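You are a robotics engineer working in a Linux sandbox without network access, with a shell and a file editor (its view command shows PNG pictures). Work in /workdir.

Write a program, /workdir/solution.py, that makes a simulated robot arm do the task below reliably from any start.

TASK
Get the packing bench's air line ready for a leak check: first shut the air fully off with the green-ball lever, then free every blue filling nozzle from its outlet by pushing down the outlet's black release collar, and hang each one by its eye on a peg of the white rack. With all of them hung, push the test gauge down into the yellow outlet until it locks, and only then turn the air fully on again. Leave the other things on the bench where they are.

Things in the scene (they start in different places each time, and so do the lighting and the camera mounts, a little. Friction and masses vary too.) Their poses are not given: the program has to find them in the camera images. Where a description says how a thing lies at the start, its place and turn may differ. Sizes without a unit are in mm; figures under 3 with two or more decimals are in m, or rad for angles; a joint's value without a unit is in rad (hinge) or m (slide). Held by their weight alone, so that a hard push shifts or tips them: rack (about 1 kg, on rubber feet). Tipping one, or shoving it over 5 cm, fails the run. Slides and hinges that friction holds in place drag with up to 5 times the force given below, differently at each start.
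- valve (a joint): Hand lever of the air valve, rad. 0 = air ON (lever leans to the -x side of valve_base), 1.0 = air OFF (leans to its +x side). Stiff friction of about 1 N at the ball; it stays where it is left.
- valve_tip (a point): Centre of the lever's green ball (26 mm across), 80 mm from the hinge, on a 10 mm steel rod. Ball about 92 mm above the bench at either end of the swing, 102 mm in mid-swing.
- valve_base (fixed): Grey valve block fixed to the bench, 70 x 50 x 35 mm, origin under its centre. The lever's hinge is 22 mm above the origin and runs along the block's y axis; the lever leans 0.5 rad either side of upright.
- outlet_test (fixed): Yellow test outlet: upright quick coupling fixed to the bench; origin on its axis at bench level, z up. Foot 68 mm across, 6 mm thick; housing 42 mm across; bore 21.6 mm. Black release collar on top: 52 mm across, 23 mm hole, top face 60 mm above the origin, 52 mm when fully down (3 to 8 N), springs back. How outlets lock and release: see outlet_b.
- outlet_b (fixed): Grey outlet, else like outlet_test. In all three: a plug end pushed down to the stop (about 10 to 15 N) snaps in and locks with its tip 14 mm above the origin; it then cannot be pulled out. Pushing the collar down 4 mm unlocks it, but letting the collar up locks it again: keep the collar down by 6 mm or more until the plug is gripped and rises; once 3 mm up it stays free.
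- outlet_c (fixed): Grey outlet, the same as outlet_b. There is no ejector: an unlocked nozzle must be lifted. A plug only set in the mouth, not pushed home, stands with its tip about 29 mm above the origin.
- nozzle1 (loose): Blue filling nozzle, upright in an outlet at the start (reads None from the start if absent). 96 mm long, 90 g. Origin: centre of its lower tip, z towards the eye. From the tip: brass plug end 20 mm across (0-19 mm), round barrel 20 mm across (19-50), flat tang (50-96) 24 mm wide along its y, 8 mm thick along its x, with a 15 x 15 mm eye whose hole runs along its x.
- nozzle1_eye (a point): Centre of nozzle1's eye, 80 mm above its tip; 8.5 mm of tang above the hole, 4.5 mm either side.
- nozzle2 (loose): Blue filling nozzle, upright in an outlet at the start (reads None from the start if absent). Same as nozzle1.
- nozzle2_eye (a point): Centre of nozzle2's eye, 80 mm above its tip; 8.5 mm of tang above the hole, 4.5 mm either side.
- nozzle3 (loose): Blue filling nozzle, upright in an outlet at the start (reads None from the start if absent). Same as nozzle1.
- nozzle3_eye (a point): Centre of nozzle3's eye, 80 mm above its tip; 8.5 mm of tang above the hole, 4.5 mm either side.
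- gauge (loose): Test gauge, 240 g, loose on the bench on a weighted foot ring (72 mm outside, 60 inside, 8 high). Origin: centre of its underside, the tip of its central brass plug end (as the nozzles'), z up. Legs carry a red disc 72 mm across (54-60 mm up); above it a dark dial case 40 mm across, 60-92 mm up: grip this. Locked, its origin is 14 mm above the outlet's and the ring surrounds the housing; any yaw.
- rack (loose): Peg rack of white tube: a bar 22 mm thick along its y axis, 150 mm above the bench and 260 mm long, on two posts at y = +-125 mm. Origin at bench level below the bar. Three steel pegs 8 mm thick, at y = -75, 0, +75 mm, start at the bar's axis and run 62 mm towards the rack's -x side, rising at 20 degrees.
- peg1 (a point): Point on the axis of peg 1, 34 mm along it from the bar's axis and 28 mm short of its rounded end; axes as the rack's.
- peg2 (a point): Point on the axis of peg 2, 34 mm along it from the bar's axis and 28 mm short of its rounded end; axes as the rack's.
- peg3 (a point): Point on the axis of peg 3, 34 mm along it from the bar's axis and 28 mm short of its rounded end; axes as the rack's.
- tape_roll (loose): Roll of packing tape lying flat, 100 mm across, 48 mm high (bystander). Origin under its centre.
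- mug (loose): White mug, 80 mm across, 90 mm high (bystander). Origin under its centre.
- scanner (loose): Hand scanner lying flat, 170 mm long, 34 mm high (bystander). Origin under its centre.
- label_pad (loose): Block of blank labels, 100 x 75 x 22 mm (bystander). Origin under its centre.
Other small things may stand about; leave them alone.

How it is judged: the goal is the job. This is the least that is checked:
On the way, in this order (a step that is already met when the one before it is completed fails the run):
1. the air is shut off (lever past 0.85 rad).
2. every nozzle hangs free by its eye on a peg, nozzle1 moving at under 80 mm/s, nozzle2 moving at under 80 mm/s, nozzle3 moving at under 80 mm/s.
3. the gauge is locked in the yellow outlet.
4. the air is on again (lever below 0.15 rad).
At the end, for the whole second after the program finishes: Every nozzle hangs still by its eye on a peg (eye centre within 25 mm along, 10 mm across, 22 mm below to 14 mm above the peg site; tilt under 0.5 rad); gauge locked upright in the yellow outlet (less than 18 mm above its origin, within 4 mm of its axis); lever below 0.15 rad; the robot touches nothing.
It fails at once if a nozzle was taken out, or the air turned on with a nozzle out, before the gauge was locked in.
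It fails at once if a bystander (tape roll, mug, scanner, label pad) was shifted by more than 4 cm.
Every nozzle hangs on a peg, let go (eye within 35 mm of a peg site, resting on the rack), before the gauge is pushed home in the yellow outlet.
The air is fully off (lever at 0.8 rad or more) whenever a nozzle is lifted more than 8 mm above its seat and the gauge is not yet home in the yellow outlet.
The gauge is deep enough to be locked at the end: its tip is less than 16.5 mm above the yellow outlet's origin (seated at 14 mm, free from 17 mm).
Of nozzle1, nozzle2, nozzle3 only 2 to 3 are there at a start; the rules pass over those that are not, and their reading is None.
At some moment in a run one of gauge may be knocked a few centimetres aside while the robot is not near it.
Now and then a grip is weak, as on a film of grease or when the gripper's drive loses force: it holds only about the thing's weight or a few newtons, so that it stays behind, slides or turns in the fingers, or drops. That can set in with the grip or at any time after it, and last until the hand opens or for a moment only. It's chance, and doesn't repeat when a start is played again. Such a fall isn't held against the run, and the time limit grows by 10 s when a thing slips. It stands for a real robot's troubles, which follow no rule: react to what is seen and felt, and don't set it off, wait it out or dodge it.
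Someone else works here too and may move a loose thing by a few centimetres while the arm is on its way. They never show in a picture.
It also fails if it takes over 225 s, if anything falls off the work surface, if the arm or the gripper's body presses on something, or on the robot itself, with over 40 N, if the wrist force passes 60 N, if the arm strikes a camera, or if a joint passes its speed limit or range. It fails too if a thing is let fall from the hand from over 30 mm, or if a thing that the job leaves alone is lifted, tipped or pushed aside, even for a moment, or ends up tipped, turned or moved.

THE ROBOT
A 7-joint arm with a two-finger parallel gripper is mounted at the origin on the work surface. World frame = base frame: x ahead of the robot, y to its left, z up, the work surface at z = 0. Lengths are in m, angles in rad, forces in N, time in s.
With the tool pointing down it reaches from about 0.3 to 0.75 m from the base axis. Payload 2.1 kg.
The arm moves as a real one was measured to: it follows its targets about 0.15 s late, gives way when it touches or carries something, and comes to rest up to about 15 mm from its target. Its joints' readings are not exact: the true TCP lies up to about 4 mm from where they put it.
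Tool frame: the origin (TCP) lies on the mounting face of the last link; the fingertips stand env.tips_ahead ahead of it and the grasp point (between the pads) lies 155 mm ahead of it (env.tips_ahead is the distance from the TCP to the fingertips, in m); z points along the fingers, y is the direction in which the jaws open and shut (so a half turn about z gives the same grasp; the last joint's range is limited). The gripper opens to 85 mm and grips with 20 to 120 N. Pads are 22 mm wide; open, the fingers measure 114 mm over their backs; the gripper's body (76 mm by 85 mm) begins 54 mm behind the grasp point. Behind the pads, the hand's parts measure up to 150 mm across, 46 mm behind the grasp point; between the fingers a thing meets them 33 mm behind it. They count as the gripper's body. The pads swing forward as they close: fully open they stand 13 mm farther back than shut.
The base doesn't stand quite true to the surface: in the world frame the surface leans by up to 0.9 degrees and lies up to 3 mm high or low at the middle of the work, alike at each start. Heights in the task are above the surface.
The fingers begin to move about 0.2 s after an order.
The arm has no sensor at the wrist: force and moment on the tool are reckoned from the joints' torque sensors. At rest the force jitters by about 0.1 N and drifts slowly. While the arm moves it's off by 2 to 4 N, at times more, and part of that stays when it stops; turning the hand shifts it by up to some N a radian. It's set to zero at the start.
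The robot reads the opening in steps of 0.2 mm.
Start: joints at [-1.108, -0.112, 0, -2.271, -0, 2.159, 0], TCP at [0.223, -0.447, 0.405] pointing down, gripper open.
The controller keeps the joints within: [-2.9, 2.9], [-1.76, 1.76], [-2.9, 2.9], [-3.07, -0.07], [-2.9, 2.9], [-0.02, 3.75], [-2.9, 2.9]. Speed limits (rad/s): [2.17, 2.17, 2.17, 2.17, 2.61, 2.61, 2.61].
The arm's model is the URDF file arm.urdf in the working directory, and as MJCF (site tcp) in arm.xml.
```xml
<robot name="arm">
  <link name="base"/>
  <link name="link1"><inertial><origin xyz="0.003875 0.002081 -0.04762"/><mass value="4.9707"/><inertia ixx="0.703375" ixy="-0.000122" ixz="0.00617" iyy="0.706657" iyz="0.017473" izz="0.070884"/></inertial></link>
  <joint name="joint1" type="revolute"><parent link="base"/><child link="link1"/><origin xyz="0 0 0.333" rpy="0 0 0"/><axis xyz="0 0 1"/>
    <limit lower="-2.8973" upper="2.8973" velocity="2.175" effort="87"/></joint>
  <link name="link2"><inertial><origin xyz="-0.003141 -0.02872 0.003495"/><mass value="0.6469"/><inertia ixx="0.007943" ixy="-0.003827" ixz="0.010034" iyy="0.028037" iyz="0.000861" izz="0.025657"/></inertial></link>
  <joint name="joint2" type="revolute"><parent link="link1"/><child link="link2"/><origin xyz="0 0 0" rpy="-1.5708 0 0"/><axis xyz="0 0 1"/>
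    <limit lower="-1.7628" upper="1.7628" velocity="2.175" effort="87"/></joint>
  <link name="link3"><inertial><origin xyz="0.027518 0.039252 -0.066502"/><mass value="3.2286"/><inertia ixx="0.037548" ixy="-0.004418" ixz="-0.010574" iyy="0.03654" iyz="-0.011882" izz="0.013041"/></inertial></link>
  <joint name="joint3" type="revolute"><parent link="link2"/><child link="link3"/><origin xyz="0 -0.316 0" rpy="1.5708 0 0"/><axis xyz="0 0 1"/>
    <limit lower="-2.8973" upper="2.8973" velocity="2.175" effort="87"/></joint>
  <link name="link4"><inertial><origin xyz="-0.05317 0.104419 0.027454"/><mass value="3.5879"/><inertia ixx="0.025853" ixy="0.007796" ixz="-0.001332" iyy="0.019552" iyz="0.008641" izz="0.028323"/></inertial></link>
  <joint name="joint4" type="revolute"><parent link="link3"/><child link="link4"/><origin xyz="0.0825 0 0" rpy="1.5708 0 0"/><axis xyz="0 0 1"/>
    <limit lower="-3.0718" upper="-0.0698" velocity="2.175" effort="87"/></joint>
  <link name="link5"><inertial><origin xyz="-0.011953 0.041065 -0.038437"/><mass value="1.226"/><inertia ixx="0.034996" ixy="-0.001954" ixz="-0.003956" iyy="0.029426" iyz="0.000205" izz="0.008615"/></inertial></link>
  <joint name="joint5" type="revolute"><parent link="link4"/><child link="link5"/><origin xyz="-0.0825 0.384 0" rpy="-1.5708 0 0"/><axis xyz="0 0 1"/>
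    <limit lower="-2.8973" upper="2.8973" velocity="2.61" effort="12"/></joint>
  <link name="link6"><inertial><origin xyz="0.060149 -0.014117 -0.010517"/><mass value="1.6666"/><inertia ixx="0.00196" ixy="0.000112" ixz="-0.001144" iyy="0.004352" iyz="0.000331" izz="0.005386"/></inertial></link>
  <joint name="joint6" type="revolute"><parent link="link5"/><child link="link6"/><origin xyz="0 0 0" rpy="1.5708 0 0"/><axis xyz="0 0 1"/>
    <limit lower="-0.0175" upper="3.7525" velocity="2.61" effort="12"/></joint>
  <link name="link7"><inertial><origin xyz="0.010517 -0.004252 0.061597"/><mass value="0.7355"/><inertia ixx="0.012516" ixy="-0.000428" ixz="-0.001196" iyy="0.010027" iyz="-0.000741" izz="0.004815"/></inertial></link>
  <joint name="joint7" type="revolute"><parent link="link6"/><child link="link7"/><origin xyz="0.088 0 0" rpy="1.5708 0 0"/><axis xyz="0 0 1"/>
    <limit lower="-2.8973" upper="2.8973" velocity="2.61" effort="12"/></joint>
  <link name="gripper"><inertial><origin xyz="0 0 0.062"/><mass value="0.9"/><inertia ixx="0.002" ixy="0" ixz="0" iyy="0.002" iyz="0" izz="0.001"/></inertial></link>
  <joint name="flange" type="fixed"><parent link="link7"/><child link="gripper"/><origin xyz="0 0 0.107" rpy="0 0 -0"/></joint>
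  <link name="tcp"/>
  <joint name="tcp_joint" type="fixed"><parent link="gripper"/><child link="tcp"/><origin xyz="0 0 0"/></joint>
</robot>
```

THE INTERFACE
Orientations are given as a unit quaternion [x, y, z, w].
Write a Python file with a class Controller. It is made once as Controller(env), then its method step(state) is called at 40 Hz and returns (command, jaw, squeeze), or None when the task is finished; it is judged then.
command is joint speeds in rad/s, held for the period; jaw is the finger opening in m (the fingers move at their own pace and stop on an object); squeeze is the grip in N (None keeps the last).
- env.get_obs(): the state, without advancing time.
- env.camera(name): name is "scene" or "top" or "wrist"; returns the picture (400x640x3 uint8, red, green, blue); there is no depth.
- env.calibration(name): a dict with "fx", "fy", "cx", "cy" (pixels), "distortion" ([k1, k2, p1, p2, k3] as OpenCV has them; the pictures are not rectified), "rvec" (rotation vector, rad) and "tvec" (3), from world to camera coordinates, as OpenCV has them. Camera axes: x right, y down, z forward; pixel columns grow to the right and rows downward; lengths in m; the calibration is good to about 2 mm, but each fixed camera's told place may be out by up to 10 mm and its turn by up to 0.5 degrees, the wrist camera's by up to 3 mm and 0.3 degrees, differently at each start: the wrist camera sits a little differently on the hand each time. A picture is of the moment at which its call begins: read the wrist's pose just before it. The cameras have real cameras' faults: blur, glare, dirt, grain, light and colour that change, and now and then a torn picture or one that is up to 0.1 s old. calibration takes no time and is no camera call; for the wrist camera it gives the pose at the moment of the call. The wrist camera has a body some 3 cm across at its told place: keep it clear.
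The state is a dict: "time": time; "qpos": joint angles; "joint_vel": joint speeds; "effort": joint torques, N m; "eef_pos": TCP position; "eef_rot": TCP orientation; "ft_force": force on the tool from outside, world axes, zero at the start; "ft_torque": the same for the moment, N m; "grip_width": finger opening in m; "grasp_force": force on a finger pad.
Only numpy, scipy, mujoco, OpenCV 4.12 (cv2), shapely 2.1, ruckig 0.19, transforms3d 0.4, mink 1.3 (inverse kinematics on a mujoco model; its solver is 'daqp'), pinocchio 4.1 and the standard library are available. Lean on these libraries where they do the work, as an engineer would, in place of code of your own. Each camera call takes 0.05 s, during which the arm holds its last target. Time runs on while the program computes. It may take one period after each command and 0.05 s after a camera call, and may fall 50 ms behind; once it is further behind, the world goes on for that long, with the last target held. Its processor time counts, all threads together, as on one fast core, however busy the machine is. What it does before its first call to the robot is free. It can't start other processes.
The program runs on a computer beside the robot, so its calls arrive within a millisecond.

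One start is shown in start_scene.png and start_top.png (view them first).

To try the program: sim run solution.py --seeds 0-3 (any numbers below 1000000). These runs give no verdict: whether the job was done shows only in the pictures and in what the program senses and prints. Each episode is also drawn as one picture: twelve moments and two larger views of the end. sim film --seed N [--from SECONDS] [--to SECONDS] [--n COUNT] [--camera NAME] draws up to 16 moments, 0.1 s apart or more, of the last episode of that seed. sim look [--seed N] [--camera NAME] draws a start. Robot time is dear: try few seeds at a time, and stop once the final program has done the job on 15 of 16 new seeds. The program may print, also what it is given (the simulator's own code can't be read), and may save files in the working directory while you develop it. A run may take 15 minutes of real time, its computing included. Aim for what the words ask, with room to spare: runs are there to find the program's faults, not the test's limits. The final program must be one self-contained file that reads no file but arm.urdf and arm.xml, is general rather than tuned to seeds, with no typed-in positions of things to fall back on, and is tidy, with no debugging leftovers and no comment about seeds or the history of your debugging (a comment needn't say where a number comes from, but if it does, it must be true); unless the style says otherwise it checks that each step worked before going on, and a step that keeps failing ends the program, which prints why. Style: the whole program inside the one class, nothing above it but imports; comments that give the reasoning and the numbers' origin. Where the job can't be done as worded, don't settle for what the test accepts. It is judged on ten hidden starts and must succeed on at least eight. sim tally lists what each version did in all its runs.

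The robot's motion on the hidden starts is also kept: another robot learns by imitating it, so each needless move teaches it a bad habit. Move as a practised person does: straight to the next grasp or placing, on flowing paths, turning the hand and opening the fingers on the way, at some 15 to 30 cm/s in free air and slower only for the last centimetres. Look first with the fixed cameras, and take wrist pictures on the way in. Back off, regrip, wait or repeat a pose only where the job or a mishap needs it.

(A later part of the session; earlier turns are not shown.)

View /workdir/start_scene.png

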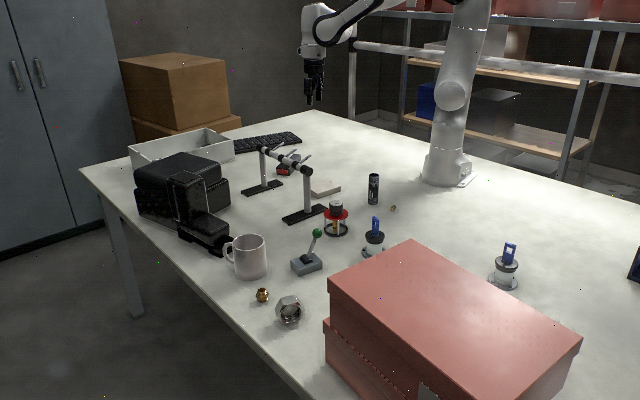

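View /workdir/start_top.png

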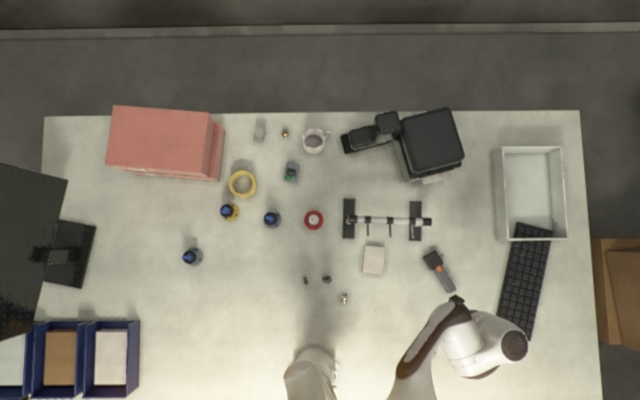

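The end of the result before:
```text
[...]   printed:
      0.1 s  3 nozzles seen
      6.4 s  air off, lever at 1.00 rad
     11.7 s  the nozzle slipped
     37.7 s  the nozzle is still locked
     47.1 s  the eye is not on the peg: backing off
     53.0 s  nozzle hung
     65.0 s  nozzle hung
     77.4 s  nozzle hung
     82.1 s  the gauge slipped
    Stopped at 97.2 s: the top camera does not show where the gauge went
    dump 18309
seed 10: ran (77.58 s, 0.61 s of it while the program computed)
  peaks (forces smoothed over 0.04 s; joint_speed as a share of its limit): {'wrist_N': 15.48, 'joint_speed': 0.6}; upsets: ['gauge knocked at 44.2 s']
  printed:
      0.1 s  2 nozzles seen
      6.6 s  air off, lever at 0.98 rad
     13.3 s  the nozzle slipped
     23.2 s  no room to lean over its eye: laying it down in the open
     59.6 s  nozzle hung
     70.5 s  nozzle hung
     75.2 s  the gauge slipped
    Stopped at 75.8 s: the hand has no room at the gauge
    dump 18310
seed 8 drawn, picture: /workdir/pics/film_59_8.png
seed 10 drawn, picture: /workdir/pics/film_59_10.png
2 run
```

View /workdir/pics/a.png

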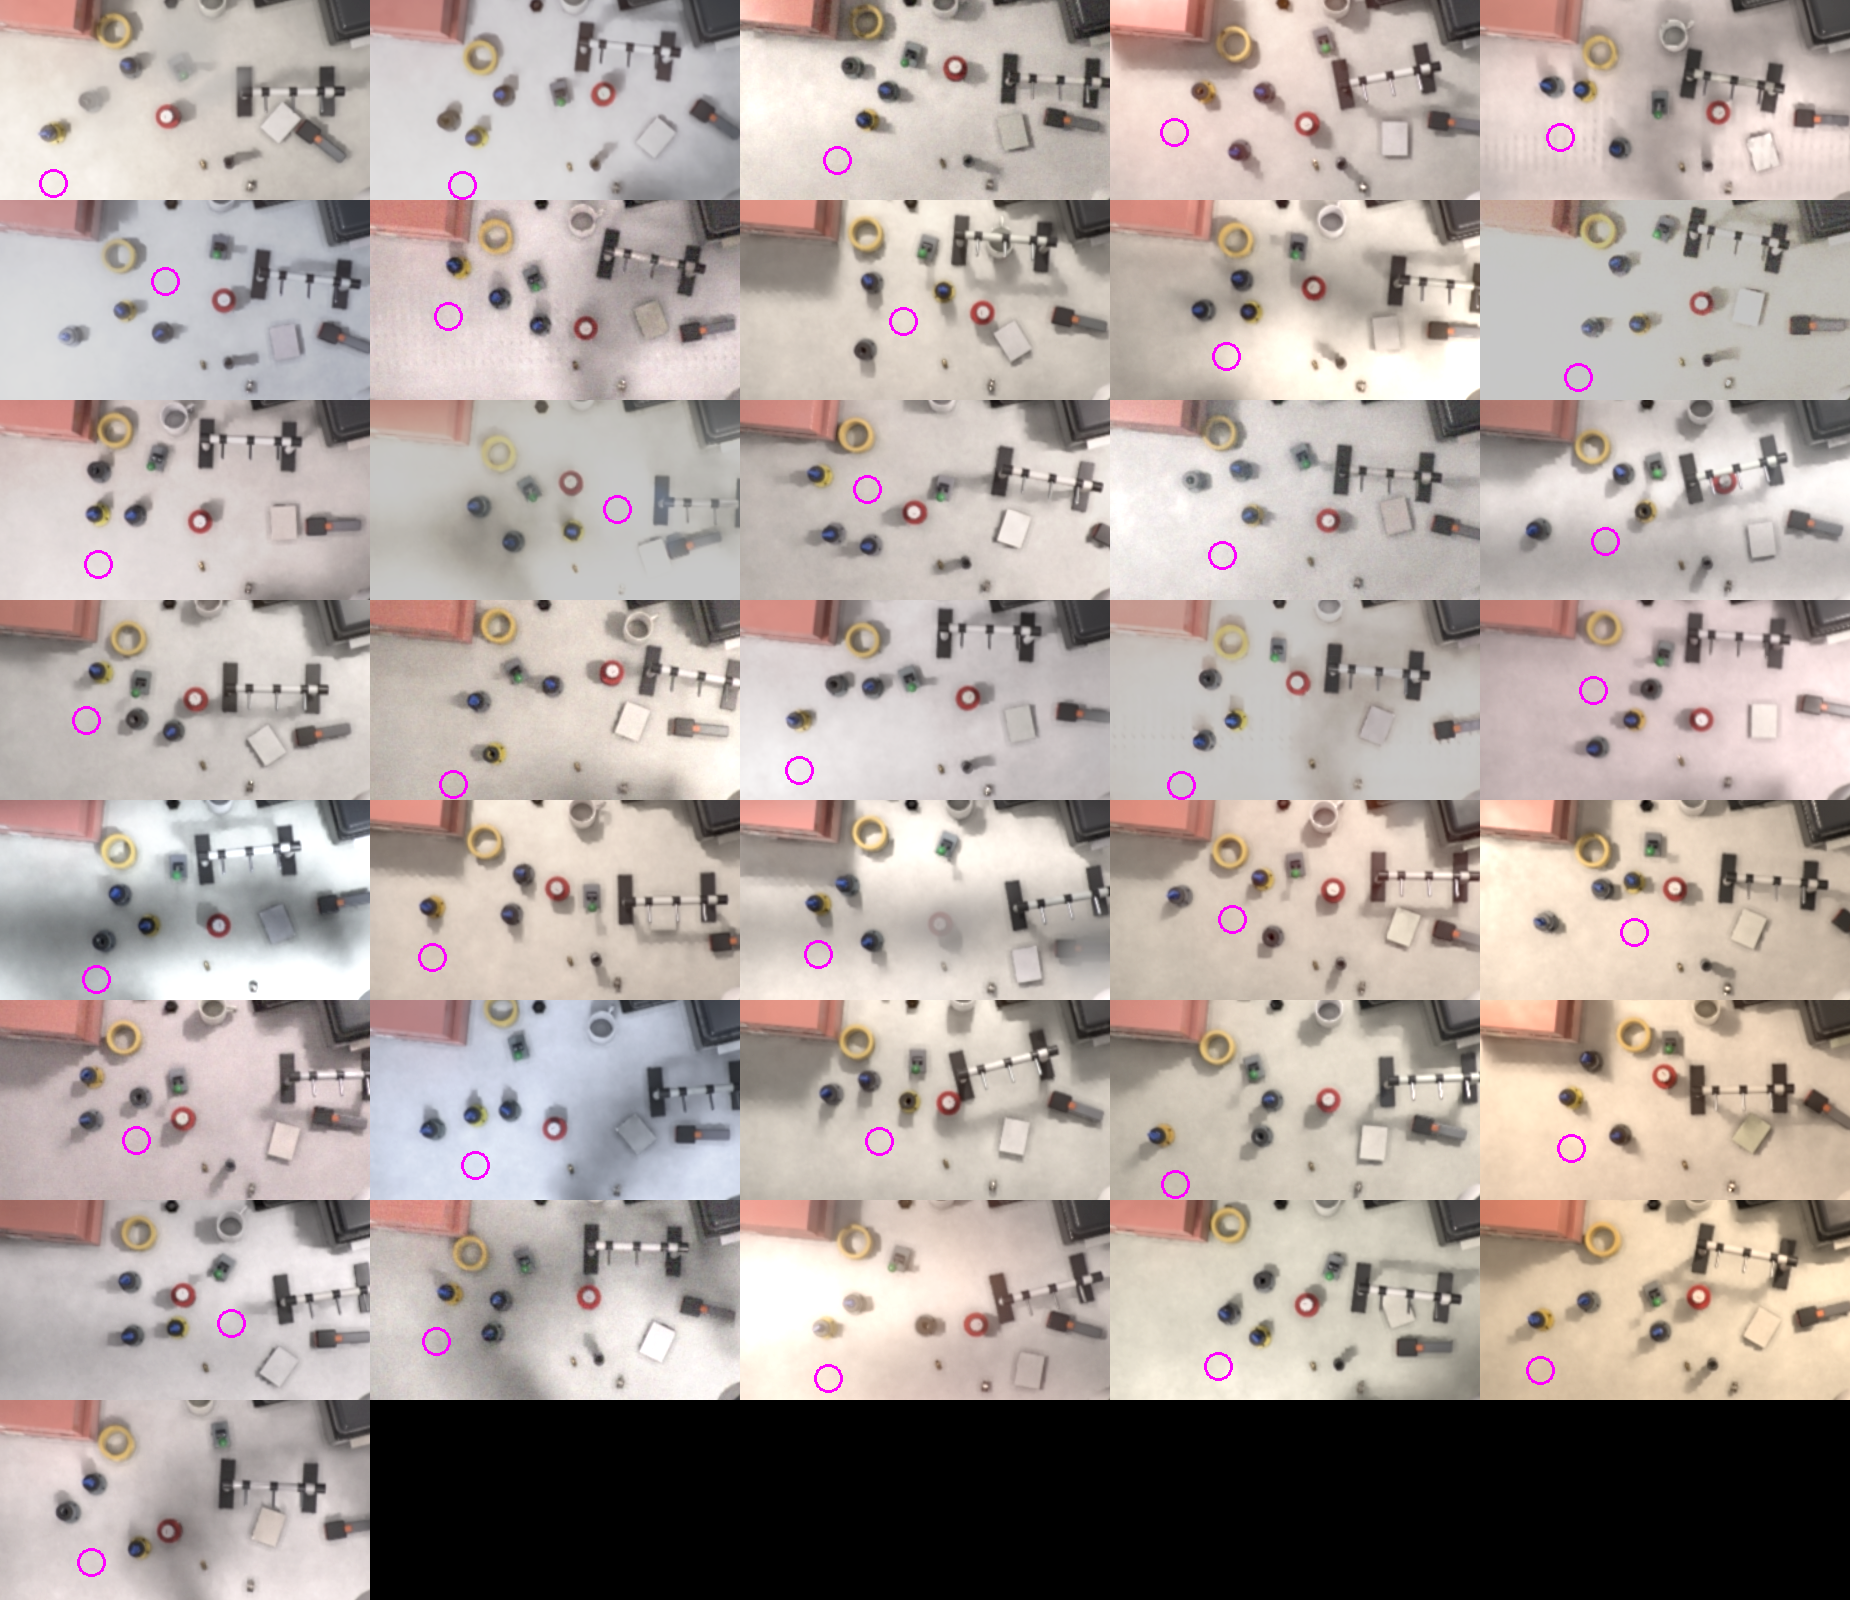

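```bash
cd /workdir && cat data/out.txt | grep -v peaks | head -80; python3 dev/rep.py 8 78 99 | cut -c1-140; cp pics/a.png pics/c.png; python3 dev/rep.py 8 33 50 | cut -c1-140
```

View /workdir/pics/c.png

View /workdir/pics/film_59_10.png

View /workdir/pics/b.png

```text
seed 8: ran (99.71 s, 1.31 s of it while the program computed)
  printed:
      0.1 s  3 nozzles seen
      4.5 s     grip 24.2 mm 28 N, z over outlet 84.4
      6.4 s  air off, lever at 1.00 rad
      9.7 s     grip 24.8 mm 21 N, z over outlet 52.4
     10.7 s     hold [-0.4, 1.0, 133.0] pitch -0.00 shift 1.2 good 0.58
     11.7 s  the nozzle slipped
     20.7 s     grip 18.9 mm 48 N, z over outlet 4.1
     21.9 s     hold [-32.5, -0.0, 146.9] pitch -0.99 shift 6.8 good 0.24
     30.4 s     hold [-32.5, 0.0, 146.7] pitch -0.98 shift 0.2 good 0.31
     37.3 s     grip 23.5 mm 31 N, z over outlet 66.3
     37.7 s  the nozzle is still locked
     40.5 s     grip 23.5 mm 33 N, z over outlet 51.2
     41.5 s     hold [1.6, 0.8, 133.5] pitch 0.03 shift 2.5 good 0.57
     45.1 s     hold [1.3, 0.8, 133.4] pitch 0.02 shift 0.3 good 0.49
     47.1 s  the eye is not on the peg: backing off
     50.3 s     hold [1.3, 0.7, 133.5] pitch 0.02 shift 0.1 good 0.54
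     53.0 s  nozzle hung
     57.9 s     grip 23.5 mm 32 N, z over outlet 51.6
     58.9 s     hold [-2.4, 0.3, 131.0] pitch -0.01 shift 0.9 good 0.31
     62.3 s     hold [-2.3, 0.0, 131.1] pitch -0.02 shift 0.3 good 0.53
     65.0 s  nozzle hung
     70.1 s     grip 24.6 mm 21 N, z over outlet 52.5
     71.1 s     hold [-0.3, 1.1, 132.6] pitch 0.00 shift 0.9 good 0.55
     74.7 s     hold [-0.3, 1.1, 132.4] pitch 0.00 shift 0.2 good 0.58
     77.4 s  nozzle hung
     80.4 s     grip 38.2 mm 61 N, z over outlet 72.9
     81.0 s     hold [1.2, 0.5, 241.4] pitch -0.00 shift 0.6 good 0.95
     82.1 s  the gauge slipped
    Stopped at 97.2 s: the top camera does not show where the gauge went
    dump 18309
seed 10: ran (77.58 s, 0.61 s of it while the program computed)
  printed:
      0.1 s  2 nozzles seen
      4.7 s     grip 24.2 mm 28 N, z over outlet 84.1
      6.6 s  air off, lever at 0.98 rad
     11.3 s     grip 23.7 mm 29 N, z over outlet 50.0
     12.3 s     hold [0.5, 0.4, 131.3] pitch -0.01 shift 0.4 good 0.59
     13.3 s  the nozzle slipped
     22.1 s     grip 21.4 mm 35 N, z over outlet 3.9
     23.2 s  no room to lean over its eye: laying it down in the open
     26.9 s     hold [-48.1, 0.0, 167.5] pitch -1.57 shift inf good 0.14
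     38.8 s     grip 18.2 mm 53 N, z over outlet 2.9
     39.9 s     hold [-35.0, 0.3, 147.7] pitch -1.01 shift 5.1 good 0.24
     44.5 s     hold [-35.0, 0.5, 147.3] pitch -1.00 shift 0.5 good 0.24
     52.9 s     grip 24.6 mm 18 N, z over outlet 50.8
     53.9 s     hold [-1.2, 1.0, 132.2] pitch -0.01 shift 0.3 good 0.75
     56.9 s     hold [-1.1, 0.8, 132.2] pitch -0.01 shift 0.2 good 0.67
     59.6 s  nozzle hung
     64.2 s     grip 24.6 mm 21 N, z over outlet 51.3
     65.2 s     hold [0.1, 0.9, 133.5] pitch -0.01 shift 1.9 good 0.55
     67.8 s     hold [0.6, 1.0, 133.7] pitch -0.00 shift 0.6 good 0.66
     70.5 s  nozzle hung
     73.5 s     grip 38.4 mm 61 N, z over outlet 72.0
     74.1 s     hold [0.4, 0.4, 241.1] pitch -0.00 shift 0.6 good 0.96
     75.2 s  the gauge slipped
    Stopped at 75.8 s: the hand has no room at the gauge
    dump 18310
seed 8 drawn, picture: /workdir/pics/film_59_8.png
seed 10 drawn, picture: /workdir/pics/film_59_10.png
2 run
mount [ 0.4  0.5 -0.1]
 78.3 #84 gauge  1 v0.27 est [561.5  38.9  60.6] [-0.  -0.7 -0.3] fit-est [ 2.1 22.9 -3.4] 0.98 n76 sq [  5.6   5.3 -10.    1.7   8.1  -2.1]
 78.5 #85 gauge  1 v0.26 est [561.8  43.6  60.4] [-0.  -0.7 -0.3] fit-est [ 2.1 17.8 -3.6] 0.97 n74 sq [ 5.6  5.3 -9.9  1.9  8.1 -2.2] sz0.9
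 78.7 #86 gauge  1 v0.28 est [561.9  48.2  60.6] [-0.  -0.7 -0.3] fit-est [ 1.7 12.1 -2.8] 0.98 n80 sq [  5.7   5.3 -10.1   2.    8.1  -2.1]
 78.9 #87 gauge  1 v0.22 est [562.5  57.   60.7] [-0.  -0.7 -0.3] fit-est [ 0.7  2.7 -1.8] 0.98 n95 sq [  5.9   5.3 -10.    2.2   8.2  -2.5]
 79.4 #88 gauge  1 v0.09 est [562.9  60.2  60.5] [-0.  -0.7 -0.3] fit-est [ 0.4 -0.2 -0.8] 0.98 n109 sq [ 5.9  5.3 -9.9  1.6  7.8 -2.9] sz0.
 81.5 #90 yellow 1 v0.16 est [472.  220.7  69.5] [-41.7  -0.7   0.1] fit-est [-0.   1.4 -2.6] 0.92 n141 sq [ 5.8  5.3 -9.8  2.   7.9 -2.9] s
 81.7 #91 yellow 1 v0.11 est [472.  220.5  69.2] [-41.7  -0.7   0.1] fit-est [-0.3  1.8 -3. ] 0.97 n161 sq [ 5.8  5.4 -9.9  2.   7.7 -2.9] s
 81.9 #92 yellow 1 v0.24 est [472.  220.6  69.3] [-41.7  -0.7   0.1] fit-est [-0.1  1.4 -2.6] 0.96 n160 sq [ 5.8  5.5 -9.9  2.   7.8 -2.9] s
 82.8 #94 gauge  0 v0.01 est [560.3  26.4  60.5] [-0.  -0.7 -0.3] fit-est [-91.3 194.   -2.4] 0.21 n105 sq [ 5.8  5.5 -9.9  2.   7.8 -2.9] s
 83.1 #95 gauge  0 v0.02 est [560.3  26.4  60.5] [-0.  -0.7 -0.3] fit-est [-91.2 194.3  -2.1] 0.20 n105 sq [ 5.8  5.5 -9.9  2.   7.8 -2.9] s
 83.3 #96 gauge  0 v0.06 est [560.3  26.4  60.5] [-0.  -0.7 -0.3] fit-est [-90.  195.4  -2.4] 0.20 n105 sq [ 5.8  5.5 -9.9  2.   7.8 -2.9] s
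 83.5 #97 gauge  0 v0.08 est [560.3  26.4  60.5] [-0.  -0.7 -0.3] fit-est [-87.5 194.4  -2.8] 0.20 n106 sq [ 5.8  5.5 -9.9  2.   7.8 -2.9] s
 83.7 #98 gauge  0 v0.08 est [560.3  26.4  60.5] [-0.  -0.7 -0.3] fit-est [-84.1 195.8  -1.6] 0.15 n111 sq [ 5.8  5.5 -9.9  2.   7.8 -2.9] s
 84.0 #99 gauge  0 v0.13 est [560.3  26.4  60.5] [-0.  -0.7 -0.3] fit-est [-82.2 195.4  -2.4] 0.16 n121 sq [ 5.8  5.5 -9.9  2.   7.8 -2.9] s
 84.2 #100 gauge  0 v0.12 est [560.3  26.4  60.5] [-0.  -0.7 -0.3] fit-est [-82.  195.9  -2.4] 0.15 n136 sq [ 5.8  5.5 -9.9  2.   7.8 -2.9] 
 84.4 #101 gauge  0 v0.04 est [560.3  26.4  60.5] [-0.  -0.7 -0.3] fit-est [-82.1 194.9  -3. ] 0.15 n147 sq [ 5.8  5.5 -9.9  2.   7.8 -2.9] 
 84.6 #102 gauge  0 v0.00 est [560.3  26.4  60.5] [-0.  -0.7 -0.3] fit-est [-82.2 196.2  -2.7] 0.14 n149 sq [ 5.8  5.5 -9.9  2.   7.8 -2.9] 
 84.9 #103 gauge  0 v0.00 est [560.3  26.4  60.5] [-0.  -0.7 -0.3] fit-est [-82.2 196.2  -2.9] 0.13 n150 sq [ 5.8  5.5 -9.9  2.   7.8 -2.9] 
 85.1 #104 gauge  0 v0.00 est [560.3  26.4  60.5] [-0.  -0.7 -0.3] fit-est [-82.4 194.6  -2.7] 0.15 n149 sq [ 5.8  5.5 -9.9  2.   7.8 -2.9] 
 88.5 #105 gauge  0 v0.27 est [560.3  26.4  60.5] [-0.  -0.7 -0.3] fit-est [22.1  4.3 -0.4] 0.21 n65 sq [ 5.8  5.5 -9.9  2.   7.8 -2.9] sz0.
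 88.7 #106 gauge  0 v0.25 est [560.3  26.4  60.5] [-0.  -0.7 -0.3] fit-est [26.5  7.9 -3.4] 0.19 n74 sq [ 5.8  5.5 -9.9  2.   7.8 -2.9] sz0.
 88.9 #107 gauge  0 v0.15 est [560.3  26.4  60.5] [-0.  -0.7 -0.3] fit-est [15.8  6.8 -0.9] 0.21 n92 sq [ 5.8  5.5 -9.9  2.   7.8 -2.9] sz0.
 89.1 #108 gauge  0 v0.11 est [560.3  26.4  60.5] [-0.  -0.7 -0.3] fit-est [16.7  6.4 -2.6] 0.23 n99 sq [ 5.8  5.5 -9.9  2.   7.8 -2.9] sz0.
 89.4 #109 gauge  0 v0.03 est [560.3  26.4  60.5] [-0.  -0.7 -0.3] fit-est [16.6  6.4 -1.9] 0.21 n102 sq [ 5.8  5.5 -9.9  2.   7.8 -2.9] sz0
 89.6 #110 gauge  0 v0.00 est [560.3  26.4  60.5] [-0.  -0.7 -0.3] fit-est [16.8  6.2 -3.2] 0.24 n102 sq [ 5.8  5.5 -9.9  2.   7.8 -2.9] sz0
 89.8 #111 gauge  0 v0.00 est [560.3  26.4  60.5] [-0.  -0.7 -0.3] fit-est [16.9  6.2 -3.1] 0.23 n100 sq [ 5.8  5.5 -9.9  2.   7.8 -2.9] sz0
 90.0 #112 gauge  0 v0.00 est [560.3  26.4  60.5] [-0.  -0.7 -0.3] fit-est [16.4  6.3 -2.4] 0.22 n101 sq [ 5.8  5.5 -9.9  2.   7.8 -2.9] sz0
mount [ 0.4  0.5 -0.1]
 34.3 #29 outlet 1 v0.06 est [568.1 247.3  70.4] [83.8  0.2  0.4] fit-est [-0.8 -0.6 -1. ] 0.56 n136 sq [ 2.8 -3.9 -6.8 -2.3  2.2 -1.9] sz0.
 34.5 #30 outlet 1 v0.06 est [568.  246.2  70.8] [85.6  0.3  0.5] fit-est [2.7 1.4 8.6] 0.60 n124 sq [ 3.2 -4.7 -7.3 -2.5  1.8 -1.8] sz0.8 s
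 34.7 #31 outlet 1 v0.04 est [567.9 245.9  70.7] [86.8  0.3  0.5] fit-est [ 0.9  0.5 -1.8] 0.65 n116 sq [ 3.3 -4.9 -7.4 -2.6  1.6 -1.7] sz0.
 34.9 #32 outlet 1 v0.03 est [568.1 245.7  70.8] [87.5  0.4  0.5] fit-est [ 1.1  1.2 -3. ] 0.65 n130 sq [ 3.3 -4.7 -7.5 -2.8  1.7 -1.7] sz0.
 35.2 #33 outlet 1 v0.02 est [568.  245.7  71.2] [88.1  0.4  0.5] fit-est [11.2  6.9  0.6] 0.40 n160 sq [ 2.8 -4.4 -7.3 -2.7  2.  -1.7] sz0.
 35.4 #34 outlet 1 v0.05 est [567.6 245.4  71.7] [88.3  0.5  0.5] fit-est [ 6.   5.9 10.9] 0.46 n179 sq [ 1.6 -4.  -7.  -2.4  2.1 -1.8] sz0.
 35.9 #35 outlet 1 v0.01 est [567.4 245.1  71.7] [87.8  0.7  0.6] fit-est [3.5 2.5 0.2] 0.40 n181 sq [-0.7 -3.9 -6.4 -2.7  1.7 -2.1] sz0.6 s
 38.4 #37 outlet 1 v0.08 est [567.6 248.2  71.8] [89.3  0.4  0.1] fit-est [ 0.2  0.9 -3.6] 0.77 n252 sq [ 4.3  1.  -7.9 -1.9  4.9 -1.1] sz0.
 38.6 #38 outlet 1 v0.15 est [567.7 248.1  71.8] [89.6  0.3 -0. ] fit-est [ 0.2  0.3 -3.7] 0.79 n209 sq [ 6.3  2.4 -8.5 -1.6  5.2 -0.8] sz0.
 38.9 #39 outlet 1 v0.02 est [567.6 247.9  71. ] [89.6  0.2 -0.1] fit-est [-0.  -0.1 -2. ] 0.82 n191 sq [ 7.7  3.7 -9.1  0.5  4.3 -0.3] sz0.
 43.3 #42 rack   1 v0.27 est [ 547.1 -340.2  161.6] [-4.5 -0.8 -0.1] fit-est [-2.3 -5.5 -2. ] 0.79 n141 sq [ 7.6  3.8 -9.2  0.5  4.4 -0.4] s
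 43.5 #43 rack   1 v0.26 est [ 544.2 -343.4  162.6] [-5.  -0.7 -0.1] fit-est [-1.2 -0.6  1. ] 0.85 n199 sq [ 7.2  3.9 -9.   0.1  4.1 -0.2] s
 43.7 #44 rack   1 v0.27 est [ 544.3 -343.3  162.5] [-5.  -0.6 -0. ] fit-est [-0.6 -1.1  0.6] 0.71 n176 sq [ 7.1  4.1 -9.   0.1  4.3 -0.2] s
 44.6 #45 rack   1 v0.06 est [ 543.6 -344.7  163.1] [-5.3 -0.5 -0.1] fit-est [0.6 0.4 0.8] 0.95 n206 sq [  7.1   4.2 -10.5   1.    4.2  -0.4
 49.3 #50 rack   1 v0.06 est [ 568.  -336.3  163.8] [-2.4 -0.4 -0.1] fit-est [-0.5  0.1 -1. ] 0.93 n168 sq [  7.1   4.2 -10.6   1.    4.2  -
 49.5 #51 rack   1 v0.05 est [ 567.8 -336.5  163.9] [-2.4 -0.4 -0.2] fit-est [0.1 0.  0.1] 0.97 n158 sq [  7.2   4.1 -10.6   1.    4.2  -0.2
 49.8 #52 rack   1 v0.16 est [ 567.8 -336.5  164. ] [-2.3 -0.3 -0.2] fit-est [-0.2 -0.  -0.3] 0.96 n177 sq [  7.3   4.2 -10.6   1.1   4.4  -
```

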